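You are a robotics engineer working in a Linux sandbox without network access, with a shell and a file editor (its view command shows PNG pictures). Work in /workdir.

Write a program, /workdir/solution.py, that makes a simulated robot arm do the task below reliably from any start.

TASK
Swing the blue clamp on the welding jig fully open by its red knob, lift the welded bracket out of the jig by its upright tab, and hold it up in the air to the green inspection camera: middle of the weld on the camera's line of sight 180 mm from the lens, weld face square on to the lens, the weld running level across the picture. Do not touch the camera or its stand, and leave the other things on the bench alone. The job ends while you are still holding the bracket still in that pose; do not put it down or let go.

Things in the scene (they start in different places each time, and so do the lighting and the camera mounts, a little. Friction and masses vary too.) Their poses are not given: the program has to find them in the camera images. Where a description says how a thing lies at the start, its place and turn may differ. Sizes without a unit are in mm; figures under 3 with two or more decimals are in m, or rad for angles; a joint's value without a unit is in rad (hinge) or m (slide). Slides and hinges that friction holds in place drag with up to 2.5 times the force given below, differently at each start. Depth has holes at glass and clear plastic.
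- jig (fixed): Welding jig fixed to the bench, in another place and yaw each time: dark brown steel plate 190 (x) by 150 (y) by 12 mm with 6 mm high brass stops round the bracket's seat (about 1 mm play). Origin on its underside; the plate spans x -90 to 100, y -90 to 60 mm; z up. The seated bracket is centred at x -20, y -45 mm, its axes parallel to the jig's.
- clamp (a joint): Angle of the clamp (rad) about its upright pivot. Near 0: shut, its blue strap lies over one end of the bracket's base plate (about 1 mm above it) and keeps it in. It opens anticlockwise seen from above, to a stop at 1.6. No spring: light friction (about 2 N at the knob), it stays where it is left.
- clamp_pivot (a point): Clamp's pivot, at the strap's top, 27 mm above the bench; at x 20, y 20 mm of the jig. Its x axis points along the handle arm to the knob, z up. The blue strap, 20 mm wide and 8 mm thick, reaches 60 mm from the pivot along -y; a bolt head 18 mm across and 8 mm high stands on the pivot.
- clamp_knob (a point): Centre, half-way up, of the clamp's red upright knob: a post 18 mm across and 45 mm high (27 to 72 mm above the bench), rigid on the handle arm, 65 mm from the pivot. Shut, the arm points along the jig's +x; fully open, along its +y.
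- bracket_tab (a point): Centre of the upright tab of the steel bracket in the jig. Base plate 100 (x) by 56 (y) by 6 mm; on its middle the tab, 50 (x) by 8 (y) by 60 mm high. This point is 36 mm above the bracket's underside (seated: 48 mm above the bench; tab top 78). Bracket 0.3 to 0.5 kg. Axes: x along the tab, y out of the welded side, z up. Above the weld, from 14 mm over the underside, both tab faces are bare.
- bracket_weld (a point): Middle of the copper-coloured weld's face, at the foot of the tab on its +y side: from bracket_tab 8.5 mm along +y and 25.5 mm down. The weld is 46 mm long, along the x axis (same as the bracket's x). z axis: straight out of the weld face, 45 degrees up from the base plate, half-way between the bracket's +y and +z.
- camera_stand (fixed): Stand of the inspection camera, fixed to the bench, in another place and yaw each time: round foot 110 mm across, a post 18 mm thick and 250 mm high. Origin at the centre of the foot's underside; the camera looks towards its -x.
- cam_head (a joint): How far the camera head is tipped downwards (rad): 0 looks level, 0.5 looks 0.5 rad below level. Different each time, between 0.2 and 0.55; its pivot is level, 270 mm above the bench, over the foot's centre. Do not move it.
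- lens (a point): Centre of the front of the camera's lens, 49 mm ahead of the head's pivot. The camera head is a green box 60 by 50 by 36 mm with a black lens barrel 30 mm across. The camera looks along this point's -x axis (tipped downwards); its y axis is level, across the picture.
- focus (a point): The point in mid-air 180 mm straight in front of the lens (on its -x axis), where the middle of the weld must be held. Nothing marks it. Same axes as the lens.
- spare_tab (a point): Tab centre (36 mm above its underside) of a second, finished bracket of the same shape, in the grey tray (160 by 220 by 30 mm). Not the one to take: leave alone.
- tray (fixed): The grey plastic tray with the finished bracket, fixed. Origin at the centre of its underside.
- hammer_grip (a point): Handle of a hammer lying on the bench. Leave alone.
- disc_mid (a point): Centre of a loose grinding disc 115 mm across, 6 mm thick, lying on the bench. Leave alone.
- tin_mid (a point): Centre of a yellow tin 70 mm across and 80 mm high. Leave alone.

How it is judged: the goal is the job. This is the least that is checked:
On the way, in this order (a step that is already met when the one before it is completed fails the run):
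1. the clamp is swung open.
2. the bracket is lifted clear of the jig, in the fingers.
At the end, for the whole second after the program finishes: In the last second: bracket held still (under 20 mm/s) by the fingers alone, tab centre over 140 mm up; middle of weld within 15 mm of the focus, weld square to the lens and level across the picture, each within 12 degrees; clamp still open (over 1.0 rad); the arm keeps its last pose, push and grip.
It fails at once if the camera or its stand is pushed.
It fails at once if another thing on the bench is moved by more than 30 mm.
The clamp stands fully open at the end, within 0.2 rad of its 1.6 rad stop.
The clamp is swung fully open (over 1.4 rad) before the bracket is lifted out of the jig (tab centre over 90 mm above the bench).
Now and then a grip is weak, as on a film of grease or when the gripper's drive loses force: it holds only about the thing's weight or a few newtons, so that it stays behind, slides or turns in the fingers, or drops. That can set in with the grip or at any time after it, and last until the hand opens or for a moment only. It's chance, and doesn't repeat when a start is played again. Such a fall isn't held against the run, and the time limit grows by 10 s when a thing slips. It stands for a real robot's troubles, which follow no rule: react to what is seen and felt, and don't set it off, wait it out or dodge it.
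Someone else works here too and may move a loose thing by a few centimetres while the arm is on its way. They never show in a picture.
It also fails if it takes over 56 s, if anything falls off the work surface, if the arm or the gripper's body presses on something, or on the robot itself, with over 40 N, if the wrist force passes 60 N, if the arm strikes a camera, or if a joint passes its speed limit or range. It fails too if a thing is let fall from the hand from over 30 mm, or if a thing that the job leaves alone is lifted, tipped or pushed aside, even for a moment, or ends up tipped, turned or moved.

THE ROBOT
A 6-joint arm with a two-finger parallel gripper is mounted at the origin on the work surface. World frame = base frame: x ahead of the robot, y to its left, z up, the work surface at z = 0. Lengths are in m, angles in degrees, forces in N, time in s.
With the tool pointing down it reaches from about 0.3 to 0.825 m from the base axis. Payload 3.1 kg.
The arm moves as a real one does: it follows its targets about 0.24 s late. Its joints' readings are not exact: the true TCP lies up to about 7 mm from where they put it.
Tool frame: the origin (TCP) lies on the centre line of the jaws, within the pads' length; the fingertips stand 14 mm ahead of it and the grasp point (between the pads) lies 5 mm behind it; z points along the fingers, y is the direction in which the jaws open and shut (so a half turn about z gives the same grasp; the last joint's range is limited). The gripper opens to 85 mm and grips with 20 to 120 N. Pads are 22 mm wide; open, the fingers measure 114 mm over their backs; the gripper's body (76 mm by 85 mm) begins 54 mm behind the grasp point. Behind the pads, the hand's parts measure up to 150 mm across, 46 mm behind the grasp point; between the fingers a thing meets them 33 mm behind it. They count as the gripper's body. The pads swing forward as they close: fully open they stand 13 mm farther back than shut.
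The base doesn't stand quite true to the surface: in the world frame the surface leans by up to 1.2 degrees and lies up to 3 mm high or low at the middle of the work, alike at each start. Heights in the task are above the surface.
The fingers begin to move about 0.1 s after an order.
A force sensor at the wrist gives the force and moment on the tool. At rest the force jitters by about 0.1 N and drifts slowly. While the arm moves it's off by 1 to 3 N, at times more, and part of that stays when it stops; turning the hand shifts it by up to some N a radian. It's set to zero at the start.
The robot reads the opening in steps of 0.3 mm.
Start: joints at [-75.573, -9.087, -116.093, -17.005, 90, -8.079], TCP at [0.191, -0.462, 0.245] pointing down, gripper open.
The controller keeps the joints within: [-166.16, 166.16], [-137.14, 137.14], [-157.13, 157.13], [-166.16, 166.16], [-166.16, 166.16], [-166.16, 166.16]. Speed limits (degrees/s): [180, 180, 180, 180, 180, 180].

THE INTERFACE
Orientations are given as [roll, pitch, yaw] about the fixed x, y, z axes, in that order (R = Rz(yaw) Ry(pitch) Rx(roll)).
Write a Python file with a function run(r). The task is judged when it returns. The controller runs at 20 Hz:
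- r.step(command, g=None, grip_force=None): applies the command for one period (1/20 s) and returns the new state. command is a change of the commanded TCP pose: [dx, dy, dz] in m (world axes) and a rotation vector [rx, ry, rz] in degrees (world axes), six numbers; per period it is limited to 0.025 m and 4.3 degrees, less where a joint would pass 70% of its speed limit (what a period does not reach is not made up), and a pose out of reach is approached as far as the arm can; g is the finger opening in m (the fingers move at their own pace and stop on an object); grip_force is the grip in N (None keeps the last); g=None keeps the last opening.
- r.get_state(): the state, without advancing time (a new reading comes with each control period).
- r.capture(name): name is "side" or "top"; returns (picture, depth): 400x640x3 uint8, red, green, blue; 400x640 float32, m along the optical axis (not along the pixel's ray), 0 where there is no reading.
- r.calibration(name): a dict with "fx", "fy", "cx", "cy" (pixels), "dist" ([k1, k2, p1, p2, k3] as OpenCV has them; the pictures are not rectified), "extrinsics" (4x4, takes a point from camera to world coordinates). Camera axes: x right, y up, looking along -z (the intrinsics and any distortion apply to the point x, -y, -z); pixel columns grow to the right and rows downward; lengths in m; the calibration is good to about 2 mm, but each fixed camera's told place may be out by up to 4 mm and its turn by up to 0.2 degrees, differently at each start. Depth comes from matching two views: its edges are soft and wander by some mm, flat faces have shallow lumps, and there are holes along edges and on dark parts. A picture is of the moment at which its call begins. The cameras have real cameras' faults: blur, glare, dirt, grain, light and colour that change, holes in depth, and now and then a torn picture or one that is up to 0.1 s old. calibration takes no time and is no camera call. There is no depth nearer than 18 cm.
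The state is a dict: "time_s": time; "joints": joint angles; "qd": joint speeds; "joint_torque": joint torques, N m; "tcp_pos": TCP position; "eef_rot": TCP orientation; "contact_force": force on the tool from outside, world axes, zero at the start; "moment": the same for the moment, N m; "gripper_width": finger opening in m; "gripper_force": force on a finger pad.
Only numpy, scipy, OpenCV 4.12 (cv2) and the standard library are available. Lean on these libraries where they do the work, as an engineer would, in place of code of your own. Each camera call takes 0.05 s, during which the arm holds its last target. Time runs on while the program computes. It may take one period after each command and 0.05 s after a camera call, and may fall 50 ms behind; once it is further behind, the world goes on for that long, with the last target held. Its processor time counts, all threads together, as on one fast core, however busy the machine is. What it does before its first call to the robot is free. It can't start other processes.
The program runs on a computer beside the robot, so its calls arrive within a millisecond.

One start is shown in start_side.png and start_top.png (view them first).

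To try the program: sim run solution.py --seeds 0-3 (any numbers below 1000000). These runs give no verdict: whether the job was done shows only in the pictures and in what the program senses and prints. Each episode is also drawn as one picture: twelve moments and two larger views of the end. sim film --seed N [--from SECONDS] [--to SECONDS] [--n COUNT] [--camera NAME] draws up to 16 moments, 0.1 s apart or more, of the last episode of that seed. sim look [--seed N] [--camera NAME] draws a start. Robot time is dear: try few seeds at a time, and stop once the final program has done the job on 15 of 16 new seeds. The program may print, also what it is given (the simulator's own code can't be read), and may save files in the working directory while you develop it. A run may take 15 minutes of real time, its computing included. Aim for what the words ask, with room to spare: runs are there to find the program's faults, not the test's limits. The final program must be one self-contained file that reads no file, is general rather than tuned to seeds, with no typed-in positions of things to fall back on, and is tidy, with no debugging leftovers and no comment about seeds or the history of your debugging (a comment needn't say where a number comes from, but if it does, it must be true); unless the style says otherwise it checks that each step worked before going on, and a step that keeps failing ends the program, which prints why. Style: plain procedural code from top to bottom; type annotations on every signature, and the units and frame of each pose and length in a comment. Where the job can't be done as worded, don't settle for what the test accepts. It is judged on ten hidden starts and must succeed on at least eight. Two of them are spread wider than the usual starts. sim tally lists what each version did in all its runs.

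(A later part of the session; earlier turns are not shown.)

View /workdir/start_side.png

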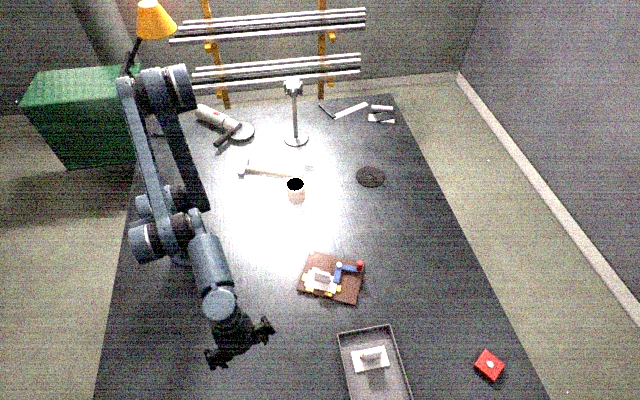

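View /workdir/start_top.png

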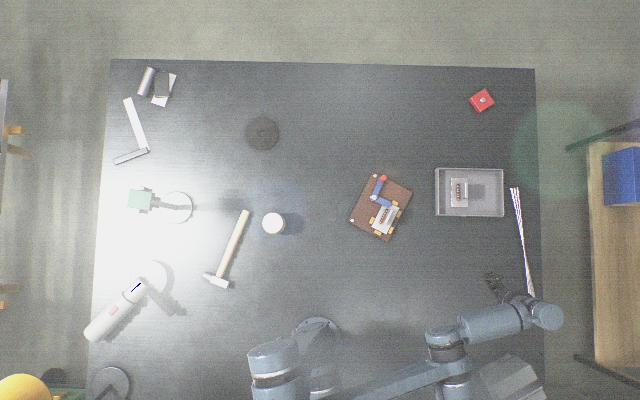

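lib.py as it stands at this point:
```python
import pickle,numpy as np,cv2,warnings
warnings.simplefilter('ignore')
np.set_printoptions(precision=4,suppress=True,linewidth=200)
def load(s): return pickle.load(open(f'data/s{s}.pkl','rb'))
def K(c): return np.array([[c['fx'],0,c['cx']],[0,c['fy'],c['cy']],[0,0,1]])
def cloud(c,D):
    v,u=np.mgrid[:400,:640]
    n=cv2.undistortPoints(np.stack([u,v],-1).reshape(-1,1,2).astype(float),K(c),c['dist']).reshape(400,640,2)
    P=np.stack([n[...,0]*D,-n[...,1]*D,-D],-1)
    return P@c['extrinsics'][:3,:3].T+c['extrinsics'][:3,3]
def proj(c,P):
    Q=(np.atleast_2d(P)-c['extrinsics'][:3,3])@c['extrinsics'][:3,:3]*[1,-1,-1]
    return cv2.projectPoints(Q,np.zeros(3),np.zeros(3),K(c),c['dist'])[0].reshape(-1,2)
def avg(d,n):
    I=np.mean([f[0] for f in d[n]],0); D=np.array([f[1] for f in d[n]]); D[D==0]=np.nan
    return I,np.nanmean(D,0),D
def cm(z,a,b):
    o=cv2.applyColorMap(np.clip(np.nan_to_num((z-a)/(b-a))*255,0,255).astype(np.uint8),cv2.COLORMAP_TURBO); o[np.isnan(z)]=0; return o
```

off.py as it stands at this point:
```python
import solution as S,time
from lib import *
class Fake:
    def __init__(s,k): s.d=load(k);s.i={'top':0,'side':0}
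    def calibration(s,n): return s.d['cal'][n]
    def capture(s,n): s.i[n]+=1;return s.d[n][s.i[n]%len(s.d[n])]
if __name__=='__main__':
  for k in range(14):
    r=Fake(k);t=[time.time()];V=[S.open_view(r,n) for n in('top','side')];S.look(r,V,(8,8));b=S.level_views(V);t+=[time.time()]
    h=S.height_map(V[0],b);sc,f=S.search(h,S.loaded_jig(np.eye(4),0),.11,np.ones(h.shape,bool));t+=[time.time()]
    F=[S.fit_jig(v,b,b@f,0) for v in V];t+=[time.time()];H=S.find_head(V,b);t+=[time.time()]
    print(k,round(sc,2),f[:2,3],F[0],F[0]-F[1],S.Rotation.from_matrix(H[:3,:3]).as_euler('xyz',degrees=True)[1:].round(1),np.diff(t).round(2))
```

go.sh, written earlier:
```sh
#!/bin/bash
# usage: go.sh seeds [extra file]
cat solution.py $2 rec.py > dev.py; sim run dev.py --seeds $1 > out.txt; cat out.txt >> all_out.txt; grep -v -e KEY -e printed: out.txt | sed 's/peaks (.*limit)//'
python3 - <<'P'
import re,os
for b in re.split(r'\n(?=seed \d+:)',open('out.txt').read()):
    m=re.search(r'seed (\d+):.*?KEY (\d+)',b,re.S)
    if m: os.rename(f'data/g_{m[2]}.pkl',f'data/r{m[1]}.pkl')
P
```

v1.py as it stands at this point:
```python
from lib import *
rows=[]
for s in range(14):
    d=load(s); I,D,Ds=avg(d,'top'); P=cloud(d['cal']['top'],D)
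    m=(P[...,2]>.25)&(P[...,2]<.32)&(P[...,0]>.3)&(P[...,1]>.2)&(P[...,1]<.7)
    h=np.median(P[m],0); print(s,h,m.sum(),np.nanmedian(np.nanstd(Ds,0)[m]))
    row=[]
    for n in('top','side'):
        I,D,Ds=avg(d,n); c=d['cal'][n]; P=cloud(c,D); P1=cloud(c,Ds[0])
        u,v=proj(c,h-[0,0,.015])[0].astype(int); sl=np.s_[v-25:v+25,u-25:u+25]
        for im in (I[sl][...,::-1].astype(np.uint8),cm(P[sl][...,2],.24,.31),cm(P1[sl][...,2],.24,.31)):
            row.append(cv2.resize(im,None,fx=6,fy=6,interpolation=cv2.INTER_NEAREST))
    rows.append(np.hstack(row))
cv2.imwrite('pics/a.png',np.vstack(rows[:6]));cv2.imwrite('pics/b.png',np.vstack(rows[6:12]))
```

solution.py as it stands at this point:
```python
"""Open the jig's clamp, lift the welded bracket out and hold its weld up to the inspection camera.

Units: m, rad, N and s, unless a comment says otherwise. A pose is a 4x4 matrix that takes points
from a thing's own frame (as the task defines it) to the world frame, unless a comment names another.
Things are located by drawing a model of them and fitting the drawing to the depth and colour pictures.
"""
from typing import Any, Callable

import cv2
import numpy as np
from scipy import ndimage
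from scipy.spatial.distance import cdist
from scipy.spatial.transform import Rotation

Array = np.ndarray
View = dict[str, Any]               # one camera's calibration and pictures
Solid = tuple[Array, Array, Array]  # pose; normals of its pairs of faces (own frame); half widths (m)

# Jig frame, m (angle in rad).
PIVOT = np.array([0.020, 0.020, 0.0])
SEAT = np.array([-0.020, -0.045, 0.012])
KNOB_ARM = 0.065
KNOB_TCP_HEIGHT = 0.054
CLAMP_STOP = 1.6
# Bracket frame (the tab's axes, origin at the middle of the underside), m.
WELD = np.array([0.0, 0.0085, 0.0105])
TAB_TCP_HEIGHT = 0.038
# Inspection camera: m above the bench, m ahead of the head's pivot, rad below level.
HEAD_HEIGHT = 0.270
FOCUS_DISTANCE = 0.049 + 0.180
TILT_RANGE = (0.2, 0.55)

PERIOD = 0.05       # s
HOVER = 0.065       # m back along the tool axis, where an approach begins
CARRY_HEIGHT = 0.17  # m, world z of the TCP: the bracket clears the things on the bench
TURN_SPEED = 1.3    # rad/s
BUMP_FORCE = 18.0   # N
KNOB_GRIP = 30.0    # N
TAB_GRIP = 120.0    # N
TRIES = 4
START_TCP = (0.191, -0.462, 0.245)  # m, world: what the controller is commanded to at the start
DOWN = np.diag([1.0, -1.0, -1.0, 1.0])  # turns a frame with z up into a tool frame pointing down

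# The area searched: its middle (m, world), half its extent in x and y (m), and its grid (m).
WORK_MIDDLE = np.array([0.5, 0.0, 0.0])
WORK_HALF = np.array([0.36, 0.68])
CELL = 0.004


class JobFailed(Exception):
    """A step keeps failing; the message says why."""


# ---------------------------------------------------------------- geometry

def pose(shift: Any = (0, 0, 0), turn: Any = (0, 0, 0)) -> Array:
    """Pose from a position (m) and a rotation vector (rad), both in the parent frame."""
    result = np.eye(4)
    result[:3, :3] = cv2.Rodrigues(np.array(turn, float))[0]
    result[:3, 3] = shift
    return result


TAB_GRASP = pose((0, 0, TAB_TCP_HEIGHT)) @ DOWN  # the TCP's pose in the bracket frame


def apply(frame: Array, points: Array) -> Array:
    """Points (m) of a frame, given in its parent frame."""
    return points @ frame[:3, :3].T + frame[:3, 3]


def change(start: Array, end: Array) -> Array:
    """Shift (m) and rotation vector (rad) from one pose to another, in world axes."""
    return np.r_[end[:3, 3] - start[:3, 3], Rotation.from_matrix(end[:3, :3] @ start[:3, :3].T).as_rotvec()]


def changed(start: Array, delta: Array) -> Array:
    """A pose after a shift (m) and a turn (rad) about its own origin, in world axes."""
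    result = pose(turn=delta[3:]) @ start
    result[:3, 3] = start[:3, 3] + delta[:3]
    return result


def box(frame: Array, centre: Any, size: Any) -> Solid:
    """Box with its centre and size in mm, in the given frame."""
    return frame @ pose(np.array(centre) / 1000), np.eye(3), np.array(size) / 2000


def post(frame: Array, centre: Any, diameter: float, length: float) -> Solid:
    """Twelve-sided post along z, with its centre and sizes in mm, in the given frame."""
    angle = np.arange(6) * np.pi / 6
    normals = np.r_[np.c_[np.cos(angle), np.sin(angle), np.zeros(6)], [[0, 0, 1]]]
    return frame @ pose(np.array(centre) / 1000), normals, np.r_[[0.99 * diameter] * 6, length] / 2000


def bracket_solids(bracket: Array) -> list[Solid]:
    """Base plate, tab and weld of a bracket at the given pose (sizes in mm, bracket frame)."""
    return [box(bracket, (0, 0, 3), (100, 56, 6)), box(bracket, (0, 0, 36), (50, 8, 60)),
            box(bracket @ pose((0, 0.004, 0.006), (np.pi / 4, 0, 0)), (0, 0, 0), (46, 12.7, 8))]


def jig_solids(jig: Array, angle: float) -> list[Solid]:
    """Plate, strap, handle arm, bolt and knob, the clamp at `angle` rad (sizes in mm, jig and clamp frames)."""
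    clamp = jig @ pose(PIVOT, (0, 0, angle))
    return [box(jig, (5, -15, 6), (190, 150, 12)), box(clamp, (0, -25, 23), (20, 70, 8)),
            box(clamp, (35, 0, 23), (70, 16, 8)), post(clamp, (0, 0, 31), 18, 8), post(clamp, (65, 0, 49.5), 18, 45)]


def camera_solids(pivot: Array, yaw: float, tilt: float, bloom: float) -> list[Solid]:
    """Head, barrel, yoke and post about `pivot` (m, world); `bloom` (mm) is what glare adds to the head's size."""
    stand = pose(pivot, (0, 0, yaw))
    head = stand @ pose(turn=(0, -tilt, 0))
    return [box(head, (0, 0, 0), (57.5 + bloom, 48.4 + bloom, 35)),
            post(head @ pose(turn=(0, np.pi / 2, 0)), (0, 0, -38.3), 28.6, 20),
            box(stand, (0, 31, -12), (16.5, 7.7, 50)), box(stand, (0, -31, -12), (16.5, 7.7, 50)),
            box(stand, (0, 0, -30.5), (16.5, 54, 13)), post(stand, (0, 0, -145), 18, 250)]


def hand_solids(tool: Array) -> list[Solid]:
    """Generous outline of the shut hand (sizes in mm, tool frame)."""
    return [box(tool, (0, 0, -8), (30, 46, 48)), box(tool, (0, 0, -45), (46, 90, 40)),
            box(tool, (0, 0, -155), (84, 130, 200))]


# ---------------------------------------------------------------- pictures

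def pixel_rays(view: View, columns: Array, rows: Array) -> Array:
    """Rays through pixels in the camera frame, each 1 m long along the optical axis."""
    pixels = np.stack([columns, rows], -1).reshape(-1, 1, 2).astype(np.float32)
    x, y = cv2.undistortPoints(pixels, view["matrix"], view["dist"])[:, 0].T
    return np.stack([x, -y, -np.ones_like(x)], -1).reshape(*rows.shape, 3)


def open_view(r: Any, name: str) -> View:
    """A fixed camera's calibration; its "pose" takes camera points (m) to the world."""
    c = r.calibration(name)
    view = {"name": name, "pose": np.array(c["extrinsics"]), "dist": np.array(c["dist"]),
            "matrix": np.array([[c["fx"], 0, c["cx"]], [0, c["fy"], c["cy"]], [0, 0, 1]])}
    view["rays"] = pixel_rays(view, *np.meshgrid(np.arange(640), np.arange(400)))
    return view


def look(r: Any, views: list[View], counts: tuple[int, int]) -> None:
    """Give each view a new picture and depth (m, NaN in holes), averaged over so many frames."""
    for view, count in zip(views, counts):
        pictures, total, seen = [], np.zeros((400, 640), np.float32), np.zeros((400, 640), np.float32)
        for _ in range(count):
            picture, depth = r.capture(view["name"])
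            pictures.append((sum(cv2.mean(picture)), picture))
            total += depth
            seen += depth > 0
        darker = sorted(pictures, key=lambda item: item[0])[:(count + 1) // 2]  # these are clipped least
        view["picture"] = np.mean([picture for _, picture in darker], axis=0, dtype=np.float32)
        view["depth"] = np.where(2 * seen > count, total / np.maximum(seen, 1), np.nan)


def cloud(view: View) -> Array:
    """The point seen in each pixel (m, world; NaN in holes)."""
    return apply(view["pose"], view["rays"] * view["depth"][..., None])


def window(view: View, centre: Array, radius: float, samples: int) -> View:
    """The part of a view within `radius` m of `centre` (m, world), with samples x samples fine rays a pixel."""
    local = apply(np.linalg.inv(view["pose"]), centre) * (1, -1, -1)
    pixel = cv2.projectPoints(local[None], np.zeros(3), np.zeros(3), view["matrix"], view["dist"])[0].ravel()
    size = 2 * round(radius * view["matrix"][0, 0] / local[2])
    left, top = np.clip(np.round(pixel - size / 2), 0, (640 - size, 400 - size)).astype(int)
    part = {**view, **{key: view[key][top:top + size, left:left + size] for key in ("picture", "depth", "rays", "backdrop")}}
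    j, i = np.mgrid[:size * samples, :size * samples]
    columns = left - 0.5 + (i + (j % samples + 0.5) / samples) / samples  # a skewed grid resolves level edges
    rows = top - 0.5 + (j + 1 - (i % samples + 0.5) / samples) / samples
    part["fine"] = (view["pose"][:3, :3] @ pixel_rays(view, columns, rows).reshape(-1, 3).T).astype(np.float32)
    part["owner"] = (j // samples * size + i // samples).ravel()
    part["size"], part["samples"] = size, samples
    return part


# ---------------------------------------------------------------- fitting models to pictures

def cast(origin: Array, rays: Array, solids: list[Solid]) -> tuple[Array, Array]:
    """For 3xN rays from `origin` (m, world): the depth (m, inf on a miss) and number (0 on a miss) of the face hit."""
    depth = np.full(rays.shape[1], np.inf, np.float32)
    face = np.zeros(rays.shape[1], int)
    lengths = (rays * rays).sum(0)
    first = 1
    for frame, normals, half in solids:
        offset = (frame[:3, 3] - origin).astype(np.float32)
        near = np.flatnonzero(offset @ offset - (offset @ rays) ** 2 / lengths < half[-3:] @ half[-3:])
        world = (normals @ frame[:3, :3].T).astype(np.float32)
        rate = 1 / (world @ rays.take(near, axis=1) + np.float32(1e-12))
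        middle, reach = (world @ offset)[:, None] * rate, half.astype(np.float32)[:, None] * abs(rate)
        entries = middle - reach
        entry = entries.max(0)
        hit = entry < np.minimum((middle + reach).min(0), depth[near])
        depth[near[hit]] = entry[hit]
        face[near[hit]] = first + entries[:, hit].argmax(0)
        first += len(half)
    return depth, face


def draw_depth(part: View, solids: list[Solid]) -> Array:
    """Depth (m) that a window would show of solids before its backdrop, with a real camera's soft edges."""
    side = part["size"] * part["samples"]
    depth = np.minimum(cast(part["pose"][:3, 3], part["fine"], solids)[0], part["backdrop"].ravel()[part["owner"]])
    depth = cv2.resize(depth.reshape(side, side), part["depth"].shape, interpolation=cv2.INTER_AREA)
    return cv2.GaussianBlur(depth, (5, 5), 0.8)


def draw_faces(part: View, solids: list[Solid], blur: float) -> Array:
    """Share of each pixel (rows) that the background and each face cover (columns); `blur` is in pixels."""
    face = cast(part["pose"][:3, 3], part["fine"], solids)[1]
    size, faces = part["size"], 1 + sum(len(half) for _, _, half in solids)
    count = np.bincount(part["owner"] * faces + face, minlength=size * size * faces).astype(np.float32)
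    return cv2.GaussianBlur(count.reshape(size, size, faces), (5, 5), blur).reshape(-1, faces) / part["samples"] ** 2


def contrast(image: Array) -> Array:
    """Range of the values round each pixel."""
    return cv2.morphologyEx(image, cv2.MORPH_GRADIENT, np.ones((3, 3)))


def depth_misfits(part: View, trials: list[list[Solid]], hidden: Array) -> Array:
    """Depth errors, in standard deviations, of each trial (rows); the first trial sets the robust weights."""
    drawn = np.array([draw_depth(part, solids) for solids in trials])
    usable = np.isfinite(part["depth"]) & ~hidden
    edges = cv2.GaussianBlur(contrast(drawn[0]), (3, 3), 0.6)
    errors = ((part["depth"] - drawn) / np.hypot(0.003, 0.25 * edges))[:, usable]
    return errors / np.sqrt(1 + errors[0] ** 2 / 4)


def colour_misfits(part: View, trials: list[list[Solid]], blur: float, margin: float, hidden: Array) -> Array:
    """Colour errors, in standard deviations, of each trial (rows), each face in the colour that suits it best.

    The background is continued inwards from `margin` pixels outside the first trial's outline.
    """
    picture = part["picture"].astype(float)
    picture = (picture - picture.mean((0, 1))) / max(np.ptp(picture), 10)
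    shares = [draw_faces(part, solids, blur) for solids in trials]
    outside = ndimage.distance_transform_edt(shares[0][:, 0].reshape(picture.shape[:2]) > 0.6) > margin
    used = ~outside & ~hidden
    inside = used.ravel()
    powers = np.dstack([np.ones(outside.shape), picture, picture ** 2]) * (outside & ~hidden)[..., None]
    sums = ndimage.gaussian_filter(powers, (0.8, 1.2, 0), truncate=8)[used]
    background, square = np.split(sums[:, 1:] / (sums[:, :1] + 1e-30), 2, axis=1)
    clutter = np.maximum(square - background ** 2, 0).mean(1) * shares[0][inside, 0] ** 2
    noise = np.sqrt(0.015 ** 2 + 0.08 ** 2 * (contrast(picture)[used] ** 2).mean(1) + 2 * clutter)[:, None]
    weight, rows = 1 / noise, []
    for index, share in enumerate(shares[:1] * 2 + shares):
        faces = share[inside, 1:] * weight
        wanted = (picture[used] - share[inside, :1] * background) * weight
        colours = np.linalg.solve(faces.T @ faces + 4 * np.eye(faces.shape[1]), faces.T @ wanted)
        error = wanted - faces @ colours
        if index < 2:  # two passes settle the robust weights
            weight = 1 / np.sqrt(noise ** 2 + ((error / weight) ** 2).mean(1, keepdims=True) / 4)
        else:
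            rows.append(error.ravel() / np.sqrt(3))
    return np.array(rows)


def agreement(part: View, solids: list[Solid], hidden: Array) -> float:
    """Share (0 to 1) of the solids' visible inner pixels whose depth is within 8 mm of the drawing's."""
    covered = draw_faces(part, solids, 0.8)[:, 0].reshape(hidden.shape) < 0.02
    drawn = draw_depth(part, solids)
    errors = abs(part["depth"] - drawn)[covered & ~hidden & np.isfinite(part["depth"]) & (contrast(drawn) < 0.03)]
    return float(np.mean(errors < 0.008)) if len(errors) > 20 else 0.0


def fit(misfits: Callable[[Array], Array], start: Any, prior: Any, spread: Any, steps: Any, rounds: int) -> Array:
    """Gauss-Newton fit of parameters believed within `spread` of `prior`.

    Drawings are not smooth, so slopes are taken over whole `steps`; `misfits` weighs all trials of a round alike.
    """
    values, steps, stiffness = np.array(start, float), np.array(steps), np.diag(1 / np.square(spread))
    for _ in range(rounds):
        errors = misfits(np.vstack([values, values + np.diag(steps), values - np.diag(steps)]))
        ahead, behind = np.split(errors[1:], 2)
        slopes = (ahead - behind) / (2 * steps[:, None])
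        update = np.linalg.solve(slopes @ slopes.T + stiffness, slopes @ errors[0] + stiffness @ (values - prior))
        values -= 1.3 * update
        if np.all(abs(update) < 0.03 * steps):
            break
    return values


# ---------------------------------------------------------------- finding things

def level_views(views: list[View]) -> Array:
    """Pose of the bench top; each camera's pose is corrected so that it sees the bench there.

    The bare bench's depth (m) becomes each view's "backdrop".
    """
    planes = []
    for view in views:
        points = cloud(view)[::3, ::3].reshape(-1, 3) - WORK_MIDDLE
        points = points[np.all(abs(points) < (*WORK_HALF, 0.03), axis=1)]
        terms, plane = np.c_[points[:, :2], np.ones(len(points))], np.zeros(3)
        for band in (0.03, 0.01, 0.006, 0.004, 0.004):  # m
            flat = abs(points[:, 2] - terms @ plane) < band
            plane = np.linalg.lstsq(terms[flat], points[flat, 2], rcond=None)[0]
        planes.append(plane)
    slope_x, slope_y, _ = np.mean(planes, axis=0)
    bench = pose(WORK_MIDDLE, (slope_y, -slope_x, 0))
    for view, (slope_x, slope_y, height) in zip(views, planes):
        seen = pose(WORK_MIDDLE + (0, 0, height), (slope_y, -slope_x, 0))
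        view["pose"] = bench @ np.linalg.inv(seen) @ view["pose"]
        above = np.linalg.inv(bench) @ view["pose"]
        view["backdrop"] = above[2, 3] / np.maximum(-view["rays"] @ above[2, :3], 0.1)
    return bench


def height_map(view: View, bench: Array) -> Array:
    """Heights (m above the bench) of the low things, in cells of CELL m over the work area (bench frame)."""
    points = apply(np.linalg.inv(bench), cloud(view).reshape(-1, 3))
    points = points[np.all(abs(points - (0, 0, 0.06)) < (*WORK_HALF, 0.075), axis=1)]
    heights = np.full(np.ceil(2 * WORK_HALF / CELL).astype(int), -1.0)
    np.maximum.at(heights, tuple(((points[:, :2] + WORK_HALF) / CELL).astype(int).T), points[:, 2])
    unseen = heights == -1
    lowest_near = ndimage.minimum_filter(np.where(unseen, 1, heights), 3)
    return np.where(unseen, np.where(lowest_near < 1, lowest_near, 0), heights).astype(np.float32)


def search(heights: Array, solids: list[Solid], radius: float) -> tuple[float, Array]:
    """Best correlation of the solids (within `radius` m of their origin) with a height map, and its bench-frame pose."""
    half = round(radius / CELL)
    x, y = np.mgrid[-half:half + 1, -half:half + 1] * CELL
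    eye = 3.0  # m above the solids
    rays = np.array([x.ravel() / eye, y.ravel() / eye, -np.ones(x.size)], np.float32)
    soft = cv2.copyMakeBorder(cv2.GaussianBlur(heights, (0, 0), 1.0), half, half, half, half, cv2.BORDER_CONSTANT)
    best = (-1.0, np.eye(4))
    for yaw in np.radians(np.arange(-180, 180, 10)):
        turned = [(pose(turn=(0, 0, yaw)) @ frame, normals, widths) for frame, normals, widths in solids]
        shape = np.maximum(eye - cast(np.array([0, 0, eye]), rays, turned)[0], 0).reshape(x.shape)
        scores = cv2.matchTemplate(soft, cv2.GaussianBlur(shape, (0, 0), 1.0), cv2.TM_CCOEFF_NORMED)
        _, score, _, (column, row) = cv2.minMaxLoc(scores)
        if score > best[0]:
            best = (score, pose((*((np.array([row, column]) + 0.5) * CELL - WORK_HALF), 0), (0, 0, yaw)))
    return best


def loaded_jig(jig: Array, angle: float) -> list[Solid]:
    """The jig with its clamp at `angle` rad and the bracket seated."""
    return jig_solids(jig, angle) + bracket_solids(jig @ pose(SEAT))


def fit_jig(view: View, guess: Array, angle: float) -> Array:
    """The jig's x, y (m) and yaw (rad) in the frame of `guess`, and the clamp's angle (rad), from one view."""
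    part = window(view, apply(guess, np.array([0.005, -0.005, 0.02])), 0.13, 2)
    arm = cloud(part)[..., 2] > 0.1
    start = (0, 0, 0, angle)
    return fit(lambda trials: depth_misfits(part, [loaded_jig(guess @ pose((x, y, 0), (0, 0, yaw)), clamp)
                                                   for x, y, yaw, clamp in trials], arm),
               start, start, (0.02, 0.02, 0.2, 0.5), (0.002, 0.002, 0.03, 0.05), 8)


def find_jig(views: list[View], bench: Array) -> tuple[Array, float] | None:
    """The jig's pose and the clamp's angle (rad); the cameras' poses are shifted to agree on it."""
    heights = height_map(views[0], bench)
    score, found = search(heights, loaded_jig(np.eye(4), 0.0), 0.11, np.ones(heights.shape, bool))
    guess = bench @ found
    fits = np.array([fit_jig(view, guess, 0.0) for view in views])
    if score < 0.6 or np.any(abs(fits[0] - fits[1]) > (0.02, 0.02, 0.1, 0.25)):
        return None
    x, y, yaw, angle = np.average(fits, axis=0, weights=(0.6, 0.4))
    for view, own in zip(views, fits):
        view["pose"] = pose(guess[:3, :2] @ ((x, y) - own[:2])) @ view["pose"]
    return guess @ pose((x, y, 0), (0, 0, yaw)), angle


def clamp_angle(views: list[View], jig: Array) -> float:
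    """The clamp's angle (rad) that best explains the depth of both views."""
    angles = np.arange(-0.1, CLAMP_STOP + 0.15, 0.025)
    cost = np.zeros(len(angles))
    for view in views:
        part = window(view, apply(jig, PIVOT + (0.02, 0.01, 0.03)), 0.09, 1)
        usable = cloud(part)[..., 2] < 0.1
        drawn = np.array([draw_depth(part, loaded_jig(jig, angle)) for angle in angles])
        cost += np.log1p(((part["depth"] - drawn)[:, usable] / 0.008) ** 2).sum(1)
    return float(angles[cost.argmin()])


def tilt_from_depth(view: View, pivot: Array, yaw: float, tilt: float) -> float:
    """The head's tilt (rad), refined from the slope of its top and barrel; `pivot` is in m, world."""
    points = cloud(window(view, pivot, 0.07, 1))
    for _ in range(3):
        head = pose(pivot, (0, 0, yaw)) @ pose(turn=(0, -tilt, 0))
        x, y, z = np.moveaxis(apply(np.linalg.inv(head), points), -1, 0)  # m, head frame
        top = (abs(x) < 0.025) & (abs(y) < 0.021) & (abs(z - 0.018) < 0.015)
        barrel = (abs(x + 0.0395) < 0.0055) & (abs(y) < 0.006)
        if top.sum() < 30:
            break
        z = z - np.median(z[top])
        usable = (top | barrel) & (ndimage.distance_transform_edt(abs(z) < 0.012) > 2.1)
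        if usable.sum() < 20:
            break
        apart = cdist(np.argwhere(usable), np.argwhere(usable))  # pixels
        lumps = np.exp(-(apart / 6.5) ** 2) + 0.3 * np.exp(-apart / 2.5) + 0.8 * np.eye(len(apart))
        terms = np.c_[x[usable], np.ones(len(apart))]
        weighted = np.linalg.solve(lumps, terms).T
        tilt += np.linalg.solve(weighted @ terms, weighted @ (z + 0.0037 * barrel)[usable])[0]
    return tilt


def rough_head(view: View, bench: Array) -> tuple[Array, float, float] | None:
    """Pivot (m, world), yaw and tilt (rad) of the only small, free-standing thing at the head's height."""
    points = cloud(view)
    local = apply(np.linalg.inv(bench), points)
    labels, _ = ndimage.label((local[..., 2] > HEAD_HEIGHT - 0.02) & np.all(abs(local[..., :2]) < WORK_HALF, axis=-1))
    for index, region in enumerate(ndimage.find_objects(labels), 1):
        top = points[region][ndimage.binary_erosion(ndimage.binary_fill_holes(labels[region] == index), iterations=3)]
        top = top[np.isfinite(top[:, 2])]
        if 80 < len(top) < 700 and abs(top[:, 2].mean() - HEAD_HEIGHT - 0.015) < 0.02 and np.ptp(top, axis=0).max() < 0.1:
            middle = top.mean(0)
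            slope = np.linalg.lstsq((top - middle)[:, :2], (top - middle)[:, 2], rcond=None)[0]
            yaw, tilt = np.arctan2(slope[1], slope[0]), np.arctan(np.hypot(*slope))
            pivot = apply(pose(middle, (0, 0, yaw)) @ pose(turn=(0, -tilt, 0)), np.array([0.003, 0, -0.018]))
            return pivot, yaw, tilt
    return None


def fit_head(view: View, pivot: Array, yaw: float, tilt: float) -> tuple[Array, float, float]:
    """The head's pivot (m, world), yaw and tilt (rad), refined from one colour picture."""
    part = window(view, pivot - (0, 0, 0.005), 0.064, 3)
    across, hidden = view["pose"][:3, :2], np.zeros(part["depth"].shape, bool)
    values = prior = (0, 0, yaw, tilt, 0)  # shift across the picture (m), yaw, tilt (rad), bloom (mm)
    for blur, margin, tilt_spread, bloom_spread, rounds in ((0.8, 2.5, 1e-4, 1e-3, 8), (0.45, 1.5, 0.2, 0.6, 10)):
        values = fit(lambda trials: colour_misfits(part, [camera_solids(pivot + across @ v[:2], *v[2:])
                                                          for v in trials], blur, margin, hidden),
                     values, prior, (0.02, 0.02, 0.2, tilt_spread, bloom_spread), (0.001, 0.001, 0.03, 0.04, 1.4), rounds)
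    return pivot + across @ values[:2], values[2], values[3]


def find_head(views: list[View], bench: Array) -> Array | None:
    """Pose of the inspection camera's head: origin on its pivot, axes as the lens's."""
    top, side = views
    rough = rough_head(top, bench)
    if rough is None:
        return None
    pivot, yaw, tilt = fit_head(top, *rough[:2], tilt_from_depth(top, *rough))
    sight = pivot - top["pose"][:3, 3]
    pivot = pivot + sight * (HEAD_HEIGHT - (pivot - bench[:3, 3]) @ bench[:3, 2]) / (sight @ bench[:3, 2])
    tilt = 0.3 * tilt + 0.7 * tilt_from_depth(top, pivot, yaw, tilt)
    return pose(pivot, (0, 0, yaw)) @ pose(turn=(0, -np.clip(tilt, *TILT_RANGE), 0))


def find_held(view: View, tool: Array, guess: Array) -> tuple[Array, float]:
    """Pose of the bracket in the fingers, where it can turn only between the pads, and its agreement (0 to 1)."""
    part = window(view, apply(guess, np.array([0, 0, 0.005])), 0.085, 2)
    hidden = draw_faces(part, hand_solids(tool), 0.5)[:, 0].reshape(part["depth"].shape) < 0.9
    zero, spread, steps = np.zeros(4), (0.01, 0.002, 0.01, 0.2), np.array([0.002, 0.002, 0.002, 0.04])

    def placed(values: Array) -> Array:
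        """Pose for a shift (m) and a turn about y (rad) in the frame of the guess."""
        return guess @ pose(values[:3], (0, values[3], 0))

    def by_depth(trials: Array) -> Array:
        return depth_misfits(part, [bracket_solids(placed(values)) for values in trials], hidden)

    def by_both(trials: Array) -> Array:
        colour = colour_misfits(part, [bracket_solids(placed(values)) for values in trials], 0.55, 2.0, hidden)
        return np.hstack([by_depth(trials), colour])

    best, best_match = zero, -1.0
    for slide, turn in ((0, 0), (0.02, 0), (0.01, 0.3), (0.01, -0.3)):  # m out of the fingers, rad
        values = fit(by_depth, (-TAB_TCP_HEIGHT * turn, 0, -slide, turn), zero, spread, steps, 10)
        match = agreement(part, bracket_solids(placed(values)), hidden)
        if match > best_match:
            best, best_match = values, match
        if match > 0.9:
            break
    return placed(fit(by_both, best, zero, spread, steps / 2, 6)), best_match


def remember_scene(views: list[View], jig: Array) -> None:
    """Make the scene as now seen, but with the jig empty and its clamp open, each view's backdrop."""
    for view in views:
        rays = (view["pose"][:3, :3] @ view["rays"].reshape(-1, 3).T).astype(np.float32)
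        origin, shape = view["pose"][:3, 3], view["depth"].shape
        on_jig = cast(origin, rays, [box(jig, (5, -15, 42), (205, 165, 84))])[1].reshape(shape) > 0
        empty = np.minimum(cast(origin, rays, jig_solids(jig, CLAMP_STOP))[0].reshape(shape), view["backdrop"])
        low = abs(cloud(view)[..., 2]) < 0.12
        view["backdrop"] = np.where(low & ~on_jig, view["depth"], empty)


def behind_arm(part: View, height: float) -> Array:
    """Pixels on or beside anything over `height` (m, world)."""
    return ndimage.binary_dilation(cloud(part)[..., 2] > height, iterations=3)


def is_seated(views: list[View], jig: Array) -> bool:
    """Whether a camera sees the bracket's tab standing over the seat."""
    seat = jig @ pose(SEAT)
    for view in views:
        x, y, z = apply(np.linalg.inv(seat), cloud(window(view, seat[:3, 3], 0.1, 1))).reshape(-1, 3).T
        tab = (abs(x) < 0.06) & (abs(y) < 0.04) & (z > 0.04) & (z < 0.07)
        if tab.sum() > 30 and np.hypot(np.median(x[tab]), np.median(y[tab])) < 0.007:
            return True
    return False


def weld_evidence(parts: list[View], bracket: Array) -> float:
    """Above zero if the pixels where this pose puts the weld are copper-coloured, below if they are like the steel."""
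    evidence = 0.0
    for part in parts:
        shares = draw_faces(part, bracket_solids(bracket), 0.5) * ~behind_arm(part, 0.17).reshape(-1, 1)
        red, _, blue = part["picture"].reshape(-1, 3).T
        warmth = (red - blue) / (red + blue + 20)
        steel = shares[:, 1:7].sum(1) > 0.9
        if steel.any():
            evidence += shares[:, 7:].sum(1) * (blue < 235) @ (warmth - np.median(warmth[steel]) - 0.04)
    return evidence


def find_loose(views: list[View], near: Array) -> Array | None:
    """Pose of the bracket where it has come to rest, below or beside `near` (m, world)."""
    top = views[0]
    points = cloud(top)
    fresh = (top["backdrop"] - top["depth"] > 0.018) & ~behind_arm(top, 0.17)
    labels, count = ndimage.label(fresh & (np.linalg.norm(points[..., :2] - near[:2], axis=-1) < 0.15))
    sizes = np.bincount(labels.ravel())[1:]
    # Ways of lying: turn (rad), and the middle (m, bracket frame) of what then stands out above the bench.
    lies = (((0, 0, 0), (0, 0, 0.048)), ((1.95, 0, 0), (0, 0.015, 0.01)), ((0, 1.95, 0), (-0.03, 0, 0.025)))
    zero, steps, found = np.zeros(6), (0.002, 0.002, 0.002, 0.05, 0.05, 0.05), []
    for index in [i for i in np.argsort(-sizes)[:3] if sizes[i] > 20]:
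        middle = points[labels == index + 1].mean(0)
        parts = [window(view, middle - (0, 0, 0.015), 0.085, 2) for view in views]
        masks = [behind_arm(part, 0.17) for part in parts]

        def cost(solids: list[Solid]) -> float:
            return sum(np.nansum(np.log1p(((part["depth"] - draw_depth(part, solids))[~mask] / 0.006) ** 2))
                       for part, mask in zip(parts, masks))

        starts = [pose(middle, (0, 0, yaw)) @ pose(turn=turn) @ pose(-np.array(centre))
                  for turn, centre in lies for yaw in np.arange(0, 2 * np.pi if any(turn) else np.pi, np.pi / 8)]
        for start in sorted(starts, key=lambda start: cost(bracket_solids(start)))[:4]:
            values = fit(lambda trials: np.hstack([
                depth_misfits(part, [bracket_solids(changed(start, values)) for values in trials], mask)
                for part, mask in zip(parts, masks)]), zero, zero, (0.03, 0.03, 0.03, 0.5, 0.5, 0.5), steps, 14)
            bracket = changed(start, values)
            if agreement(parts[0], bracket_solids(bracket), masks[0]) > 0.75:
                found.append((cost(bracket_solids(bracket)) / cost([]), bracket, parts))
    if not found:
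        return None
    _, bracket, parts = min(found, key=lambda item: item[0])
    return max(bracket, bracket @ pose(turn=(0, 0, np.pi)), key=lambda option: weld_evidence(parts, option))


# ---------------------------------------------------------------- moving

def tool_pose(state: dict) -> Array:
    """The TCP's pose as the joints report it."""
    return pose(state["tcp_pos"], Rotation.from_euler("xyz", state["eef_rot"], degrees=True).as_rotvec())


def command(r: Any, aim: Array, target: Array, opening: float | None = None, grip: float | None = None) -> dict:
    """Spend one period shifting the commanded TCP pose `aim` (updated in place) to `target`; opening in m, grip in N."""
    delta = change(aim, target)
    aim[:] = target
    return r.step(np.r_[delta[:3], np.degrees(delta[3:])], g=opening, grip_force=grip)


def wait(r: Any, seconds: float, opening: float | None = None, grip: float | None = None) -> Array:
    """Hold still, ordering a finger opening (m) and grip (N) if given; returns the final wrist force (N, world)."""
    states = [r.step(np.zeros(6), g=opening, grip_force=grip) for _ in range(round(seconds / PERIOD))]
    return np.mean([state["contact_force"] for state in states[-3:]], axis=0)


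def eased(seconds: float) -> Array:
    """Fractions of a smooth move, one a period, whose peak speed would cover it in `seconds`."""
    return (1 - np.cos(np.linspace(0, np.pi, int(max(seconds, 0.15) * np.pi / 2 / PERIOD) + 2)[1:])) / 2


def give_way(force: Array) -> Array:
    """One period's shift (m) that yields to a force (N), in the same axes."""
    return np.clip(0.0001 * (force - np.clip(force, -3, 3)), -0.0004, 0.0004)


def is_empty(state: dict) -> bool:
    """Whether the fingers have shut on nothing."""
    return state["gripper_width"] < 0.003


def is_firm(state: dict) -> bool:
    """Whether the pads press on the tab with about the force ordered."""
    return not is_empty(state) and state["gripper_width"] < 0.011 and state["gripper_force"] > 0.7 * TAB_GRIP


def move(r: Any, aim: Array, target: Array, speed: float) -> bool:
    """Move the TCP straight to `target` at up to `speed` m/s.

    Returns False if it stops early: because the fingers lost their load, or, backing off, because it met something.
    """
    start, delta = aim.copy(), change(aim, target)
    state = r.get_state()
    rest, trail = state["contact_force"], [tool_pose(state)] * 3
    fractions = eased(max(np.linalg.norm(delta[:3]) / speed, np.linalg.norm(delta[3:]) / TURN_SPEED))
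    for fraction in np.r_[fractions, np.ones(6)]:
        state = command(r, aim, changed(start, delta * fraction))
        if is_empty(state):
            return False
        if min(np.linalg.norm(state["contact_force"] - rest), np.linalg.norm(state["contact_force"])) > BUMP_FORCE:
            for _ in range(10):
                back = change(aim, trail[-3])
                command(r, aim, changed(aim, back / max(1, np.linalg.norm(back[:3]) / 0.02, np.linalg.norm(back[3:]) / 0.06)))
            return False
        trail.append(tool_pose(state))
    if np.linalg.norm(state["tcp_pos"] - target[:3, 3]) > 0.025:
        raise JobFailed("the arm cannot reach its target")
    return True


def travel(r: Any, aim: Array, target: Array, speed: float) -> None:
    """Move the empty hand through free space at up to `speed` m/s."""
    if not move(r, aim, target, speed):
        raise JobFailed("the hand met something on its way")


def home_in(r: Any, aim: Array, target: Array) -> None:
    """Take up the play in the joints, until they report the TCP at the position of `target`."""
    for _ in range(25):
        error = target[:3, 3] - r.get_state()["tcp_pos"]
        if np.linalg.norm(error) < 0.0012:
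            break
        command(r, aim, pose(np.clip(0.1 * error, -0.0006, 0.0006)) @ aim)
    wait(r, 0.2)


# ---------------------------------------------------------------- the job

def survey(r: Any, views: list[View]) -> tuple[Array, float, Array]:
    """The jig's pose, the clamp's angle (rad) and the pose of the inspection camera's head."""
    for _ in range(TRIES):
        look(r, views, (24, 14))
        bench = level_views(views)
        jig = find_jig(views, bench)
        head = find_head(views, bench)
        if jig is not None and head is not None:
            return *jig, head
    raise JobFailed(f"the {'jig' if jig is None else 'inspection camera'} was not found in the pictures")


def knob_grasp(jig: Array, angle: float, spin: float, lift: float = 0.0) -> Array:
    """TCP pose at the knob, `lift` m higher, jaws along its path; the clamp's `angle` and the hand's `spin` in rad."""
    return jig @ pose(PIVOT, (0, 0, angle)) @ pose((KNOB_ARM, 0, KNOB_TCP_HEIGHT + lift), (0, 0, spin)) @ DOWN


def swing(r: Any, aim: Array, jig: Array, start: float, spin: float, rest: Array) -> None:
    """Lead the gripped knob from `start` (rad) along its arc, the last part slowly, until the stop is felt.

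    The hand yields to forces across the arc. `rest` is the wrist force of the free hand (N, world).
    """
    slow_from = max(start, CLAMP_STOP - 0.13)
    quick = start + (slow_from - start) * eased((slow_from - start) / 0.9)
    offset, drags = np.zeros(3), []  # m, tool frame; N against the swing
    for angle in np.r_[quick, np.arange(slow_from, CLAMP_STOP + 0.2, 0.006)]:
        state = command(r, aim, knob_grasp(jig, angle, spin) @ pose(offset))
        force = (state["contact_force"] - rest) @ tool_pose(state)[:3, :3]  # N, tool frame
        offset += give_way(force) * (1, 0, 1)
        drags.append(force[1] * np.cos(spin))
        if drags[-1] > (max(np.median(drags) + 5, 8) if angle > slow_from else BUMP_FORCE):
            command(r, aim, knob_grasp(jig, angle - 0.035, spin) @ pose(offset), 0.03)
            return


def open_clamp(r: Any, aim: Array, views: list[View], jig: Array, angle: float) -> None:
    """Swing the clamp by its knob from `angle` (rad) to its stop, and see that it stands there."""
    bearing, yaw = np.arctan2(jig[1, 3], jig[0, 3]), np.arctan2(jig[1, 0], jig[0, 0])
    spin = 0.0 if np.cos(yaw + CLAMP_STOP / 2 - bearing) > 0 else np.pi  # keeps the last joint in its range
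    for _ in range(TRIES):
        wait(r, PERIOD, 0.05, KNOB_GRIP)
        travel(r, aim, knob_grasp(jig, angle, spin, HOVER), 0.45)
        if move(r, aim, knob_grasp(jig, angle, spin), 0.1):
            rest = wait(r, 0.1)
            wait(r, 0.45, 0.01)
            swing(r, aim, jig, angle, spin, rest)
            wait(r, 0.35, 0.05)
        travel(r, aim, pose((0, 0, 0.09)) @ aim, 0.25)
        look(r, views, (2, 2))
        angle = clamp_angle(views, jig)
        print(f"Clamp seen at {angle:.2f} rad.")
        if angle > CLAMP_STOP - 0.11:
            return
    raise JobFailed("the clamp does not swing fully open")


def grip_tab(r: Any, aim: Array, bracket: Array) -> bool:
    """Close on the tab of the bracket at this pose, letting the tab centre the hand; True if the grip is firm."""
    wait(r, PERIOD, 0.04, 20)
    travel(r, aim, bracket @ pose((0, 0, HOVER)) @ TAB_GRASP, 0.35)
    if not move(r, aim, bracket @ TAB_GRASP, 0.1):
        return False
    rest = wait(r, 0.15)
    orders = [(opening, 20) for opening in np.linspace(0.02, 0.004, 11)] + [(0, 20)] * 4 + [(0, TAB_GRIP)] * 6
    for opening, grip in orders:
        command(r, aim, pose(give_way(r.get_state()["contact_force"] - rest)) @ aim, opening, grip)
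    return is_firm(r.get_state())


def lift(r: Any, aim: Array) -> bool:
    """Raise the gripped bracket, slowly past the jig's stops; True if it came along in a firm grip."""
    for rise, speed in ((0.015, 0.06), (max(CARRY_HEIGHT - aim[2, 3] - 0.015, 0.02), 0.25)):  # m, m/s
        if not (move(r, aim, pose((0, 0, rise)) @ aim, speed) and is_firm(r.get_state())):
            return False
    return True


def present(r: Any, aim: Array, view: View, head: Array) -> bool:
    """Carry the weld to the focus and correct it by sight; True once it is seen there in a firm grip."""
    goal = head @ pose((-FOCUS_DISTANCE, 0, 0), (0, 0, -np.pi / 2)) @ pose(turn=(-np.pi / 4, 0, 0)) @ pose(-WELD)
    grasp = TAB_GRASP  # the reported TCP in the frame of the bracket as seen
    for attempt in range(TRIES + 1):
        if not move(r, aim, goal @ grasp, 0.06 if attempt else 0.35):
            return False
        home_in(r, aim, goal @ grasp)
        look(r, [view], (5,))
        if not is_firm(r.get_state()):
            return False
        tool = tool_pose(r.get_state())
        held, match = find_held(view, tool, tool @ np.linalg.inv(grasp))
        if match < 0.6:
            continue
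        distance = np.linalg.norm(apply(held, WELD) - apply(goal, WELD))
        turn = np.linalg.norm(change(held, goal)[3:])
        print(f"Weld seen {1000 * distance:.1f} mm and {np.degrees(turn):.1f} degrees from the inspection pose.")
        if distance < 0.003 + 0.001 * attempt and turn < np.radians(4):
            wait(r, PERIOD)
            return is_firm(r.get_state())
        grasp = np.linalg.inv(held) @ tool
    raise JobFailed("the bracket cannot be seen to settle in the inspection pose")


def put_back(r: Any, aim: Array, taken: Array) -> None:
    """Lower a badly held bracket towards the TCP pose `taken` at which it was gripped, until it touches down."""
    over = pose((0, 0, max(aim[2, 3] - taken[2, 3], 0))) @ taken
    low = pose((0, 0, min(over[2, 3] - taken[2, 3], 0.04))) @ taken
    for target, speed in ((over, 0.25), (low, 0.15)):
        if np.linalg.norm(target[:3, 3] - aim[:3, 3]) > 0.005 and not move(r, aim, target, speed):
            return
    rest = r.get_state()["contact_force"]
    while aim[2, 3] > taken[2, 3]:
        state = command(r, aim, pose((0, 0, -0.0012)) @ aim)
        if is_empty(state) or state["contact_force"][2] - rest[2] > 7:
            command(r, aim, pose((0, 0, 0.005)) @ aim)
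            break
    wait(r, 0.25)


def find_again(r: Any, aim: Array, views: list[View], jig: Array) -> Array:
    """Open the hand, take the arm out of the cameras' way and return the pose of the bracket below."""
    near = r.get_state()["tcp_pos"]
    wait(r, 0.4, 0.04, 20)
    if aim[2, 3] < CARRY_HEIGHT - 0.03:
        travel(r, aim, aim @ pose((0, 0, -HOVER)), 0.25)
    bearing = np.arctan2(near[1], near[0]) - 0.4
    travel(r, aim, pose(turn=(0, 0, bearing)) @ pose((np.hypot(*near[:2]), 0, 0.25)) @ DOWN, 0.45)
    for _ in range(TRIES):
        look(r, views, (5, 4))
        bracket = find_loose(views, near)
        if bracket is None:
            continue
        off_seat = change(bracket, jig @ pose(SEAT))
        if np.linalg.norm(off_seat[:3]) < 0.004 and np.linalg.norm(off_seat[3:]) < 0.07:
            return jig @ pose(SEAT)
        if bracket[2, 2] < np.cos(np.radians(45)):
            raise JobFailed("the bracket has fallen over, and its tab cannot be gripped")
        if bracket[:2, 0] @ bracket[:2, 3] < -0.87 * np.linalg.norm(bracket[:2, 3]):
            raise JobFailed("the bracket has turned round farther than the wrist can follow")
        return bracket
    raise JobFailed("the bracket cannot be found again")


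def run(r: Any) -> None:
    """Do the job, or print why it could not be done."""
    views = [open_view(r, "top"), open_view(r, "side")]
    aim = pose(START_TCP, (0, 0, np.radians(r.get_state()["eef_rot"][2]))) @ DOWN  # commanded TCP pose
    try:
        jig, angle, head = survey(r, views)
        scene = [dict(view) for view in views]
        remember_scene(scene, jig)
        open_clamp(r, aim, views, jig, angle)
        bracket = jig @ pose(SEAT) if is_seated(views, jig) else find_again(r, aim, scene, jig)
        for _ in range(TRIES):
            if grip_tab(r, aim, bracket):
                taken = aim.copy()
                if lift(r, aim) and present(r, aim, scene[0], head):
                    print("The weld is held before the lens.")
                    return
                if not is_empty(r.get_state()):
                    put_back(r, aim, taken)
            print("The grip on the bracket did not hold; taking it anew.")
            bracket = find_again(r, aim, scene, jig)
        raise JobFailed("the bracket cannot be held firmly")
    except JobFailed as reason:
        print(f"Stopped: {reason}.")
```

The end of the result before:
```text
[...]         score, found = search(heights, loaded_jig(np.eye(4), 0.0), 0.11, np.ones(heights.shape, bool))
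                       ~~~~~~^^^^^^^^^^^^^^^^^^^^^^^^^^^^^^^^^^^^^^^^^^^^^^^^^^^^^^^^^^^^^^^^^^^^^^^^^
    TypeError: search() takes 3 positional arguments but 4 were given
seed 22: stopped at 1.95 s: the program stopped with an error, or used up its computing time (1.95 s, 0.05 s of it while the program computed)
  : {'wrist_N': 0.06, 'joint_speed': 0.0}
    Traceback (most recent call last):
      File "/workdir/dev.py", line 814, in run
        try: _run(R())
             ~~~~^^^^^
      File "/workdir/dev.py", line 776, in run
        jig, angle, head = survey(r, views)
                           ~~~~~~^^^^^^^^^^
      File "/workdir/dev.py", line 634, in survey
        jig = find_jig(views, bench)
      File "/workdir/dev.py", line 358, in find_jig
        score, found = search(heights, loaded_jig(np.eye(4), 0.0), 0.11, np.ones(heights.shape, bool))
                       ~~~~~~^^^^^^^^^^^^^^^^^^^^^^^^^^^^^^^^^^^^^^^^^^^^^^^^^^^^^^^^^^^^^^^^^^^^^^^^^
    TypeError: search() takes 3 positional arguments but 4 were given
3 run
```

```bash
cd /workdir; sed -i 's/0.11, np.ones(heights.shape, bool))/0.11)/' solution.py; cat > off.py <<'E'
import solution as S,time,sys
from lib import *
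def rlog(k): return pickle.load(open(f'data/r{k}.pkl','rb'))
RAYS={}
def getviews(L,i):
    V=[dict(v) for v in L['looks'][i][1]]
    for v in V:
        if v['name'] not in RAYS: RAYS[v['name']]=S.pixel_rays(v,*np.meshgrid(np.arange(640),np.arange(400)))
        v['rays']=RAYS[v['name']];v['picture']=v['picture'].astype(np.float32)
    return V
def overlay(v,c,rad,solids,z=7):
    p=S.window(v,c,rad,z);n=p['size']*z;f=S.cast(p['pose'][:3,3],p['fine'],solids)[1].reshape(n,n)
    im=cv2.resize(p['picture'][...,::-1].astype(np.uint8),(n,n),interpolation=cv2.INTER_CUBIC);im[(f!=np.roll(f,1,0))|(f!=np.roll(f,1,1))]=(0,0,255);return cv2.resize(im,(380,380))
if __name__=='__main__':
  ims=[]
  for k in (17,18,19):
    L=rlog(k);V=getviews(L,0);b=S.level_views(V);jig,a=S.find_jig(V,b);H=S.find_head(V,b);t=time.time()
    sc=[dict(v) for v in V];S.remember_scene(sc,jig);print(time.time()-t)
    B=S.find_loose(sc,jig[:3,3]);print('loose',S.change(B,jig@S.pose(S.SEAT)),time.time()-t)
    W=[{**v,**{q:w[q] for q in('picture','depth')}} for v,w in zip(V,getviews(L,1))];print(S.clamp_angle(W,jig),S.is_seated(W[:1],jig),S.is_seated(W[1:],jig))
    for i in(2,3):
        w=getviews(L,i)[0];w['backdrop']=sc[0]['backdrop'];tool=S.tool_pose(L['looks'][i][0]);g=tool@np.linalg.inv(S.TAB_GRASP);t=time.time()
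        h,m=S.find_held(w,tool,g);print(S.change(np.eye(4),np.linalg.inv(g)@h),m,time.time()-t)
    ims.append(overlay(w,h[:3,3],.085,S.bracket_solids(h)+S.hand_solids(tool)))
  cv2.imwrite('pics/a.png',np.hstack(ims))
E
export OMP_NUM_THREADS=1 OPENBLAS_NUM_THREADS=1; python3 off.py
```

View /workdir/pics/a.png

```text
0.03194475173950195
loose [-0.0014 -0.0008 -0.0007 -0.0171  0.0344  0.0161] 1.1871364116668701
1.5999999999999996 True True
[-0.0024 -0.0005 -0.0067 -0.      0.0019  0.    ] 0.993006993006993 0.10887598991394043
[-0.0023 -0.0009 -0.0061 -0.      0.0135  0.    ] 0.9893238434163701 0.07828974723815918
0.030876636505126953
loose [-0.0015 -0.0002 -0.0013 -0.      0.021  -0.0349] 1.0998380184173584
1.5999999999999996 True True
[-0.0013  0.0026 -0.0066  0.      0.0952  0.    ] 0.9803921568627451 0.08240818977355957
[-0.0031  0.0023 -0.0057 -0.      0.085  -0.    ] 0.9016393442622951 0.08517026901245117
0.026017427444458008
loose [-0.0022 -0.0006 -0.0012 -0.004   0.0425 -0.0029] 1.1018688678741455
1.5999999999999996 True True
[-0.0041 -0.0006 -0.0049  0.      0.0328 -0.    ] 0.9957983193277311 0.09942126274108887
[-0.004  -0.0004 -0.0051 -0.      0.0365  0.    ] 0.99581589958159 0.0804131031036377
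```

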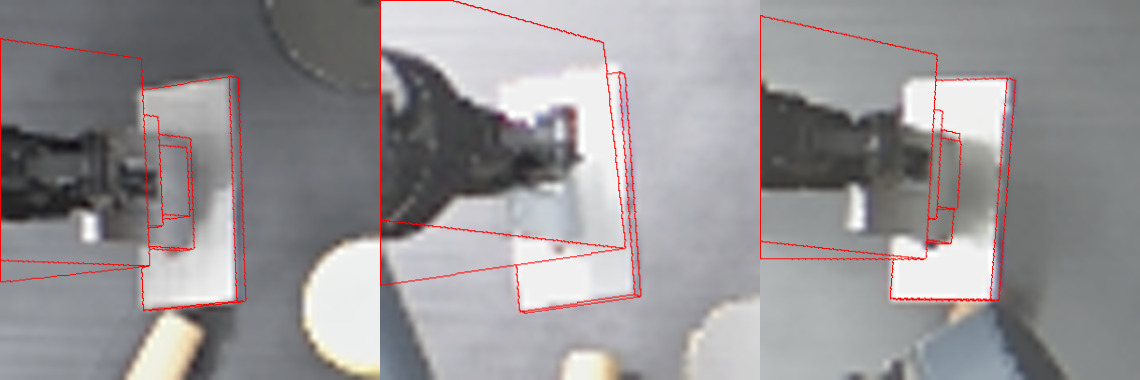

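```bash
cd /workdir; python3 - <<'E'
s=open('solution.py').read()
a=s.index("    return [box(tool");b=s.index("\n\n\n",a)
s=s[:a]+"""    return [box(tool, (0, 0, -8), (30, 38, 48)), box(tool, (0, 0, -45), (42, 76, 44)),
            box(tool, (0, 0, -85), (42, 130, 44)), post(tool, (0, 0, -170), 85, 200)]"""+s[b:]
s=s.replace("Generous outline","Rough outline")
open('solution.py','w').write(s)
E
export OMP_NUM_THREADS=1 OPENBLAS_NUM_THREADS=1; python3 off.py | grep '^\[';  ./go.sh 14-16 dbg.py | grep -v drawn
```

```text
[-0.0021 -0.0004 -0.0067 -0.      0.0178 -0.    ] 0.996742671009772 0.09643697738647461
[-0.0022 -0.001  -0.0059 -0.      0.0251  0.    ] 0.9935275080906149 0.07751846313476562
[-0.0014  0.0014 -0.0043  0.      0.0748  0.    ] 0.9791666666666666 0.09267139434814453
[-0.0029  0.0012 -0.0034 -0.      0.0777 -0.    ] 0.9545454545454546 0.07862544059753418
[-0.004  -0.0006 -0.0048  0.      0.041  -0.    ] 1.0 0.09388589859008789
[-0.0039 -0.0005 -0.0051 -0.      0.0417  0.    ] 1.0 0.08945846557617188
seed 14: ran (23.12 s, 0.77 s of it while the program computed)
  : {'wrist_N': 17.18, 'joint_speed': 0.56}
    Clamp seen at 1.60 rad.
      inhand [ 1.8 -1.2 -1.2 20.7] 0.96
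    Weld seen 2.9 mm and 1.2 degrees from the inspection pose.
    The weld is held before the lens.
seed 15: ran (23.8 s, 0.75 s of it while the program computed)
  : {'wrist_N': 21.15, 'joint_speed': 0.35}
    Clamp seen at 1.55 rad.
      inhand [ 0.8  4.8 -0.1 14.6] 0.99
    Weld seen 4.8 mm and 0.9 degrees from the inspection pose.
      inhand [ 0.3  5.1 -0.3 31.3] 0.98
    Weld seen 0.2 mm and 1.0 degrees from the inspection pose.
    The weld is held before the lens.
seed 16: ran (24.26 s, 0.76 s of it while the program computed)
  : {'wrist_N': 27.65, 'joint_speed': 0.34}
    Clamp seen at 1.57 rad.
      inhand [-0.8 -2.3 -3.4 10.3] 0.99
    Weld seen 4.0 mm and 0.6 degrees from the inspection pose.
      inhand [-1.2 -2.8 -4.1 42. ] 0.98
    Weld seen 0.7 mm and 1.9 degrees from the inspection pose.
    The weld is held before the lens.
3 run
```

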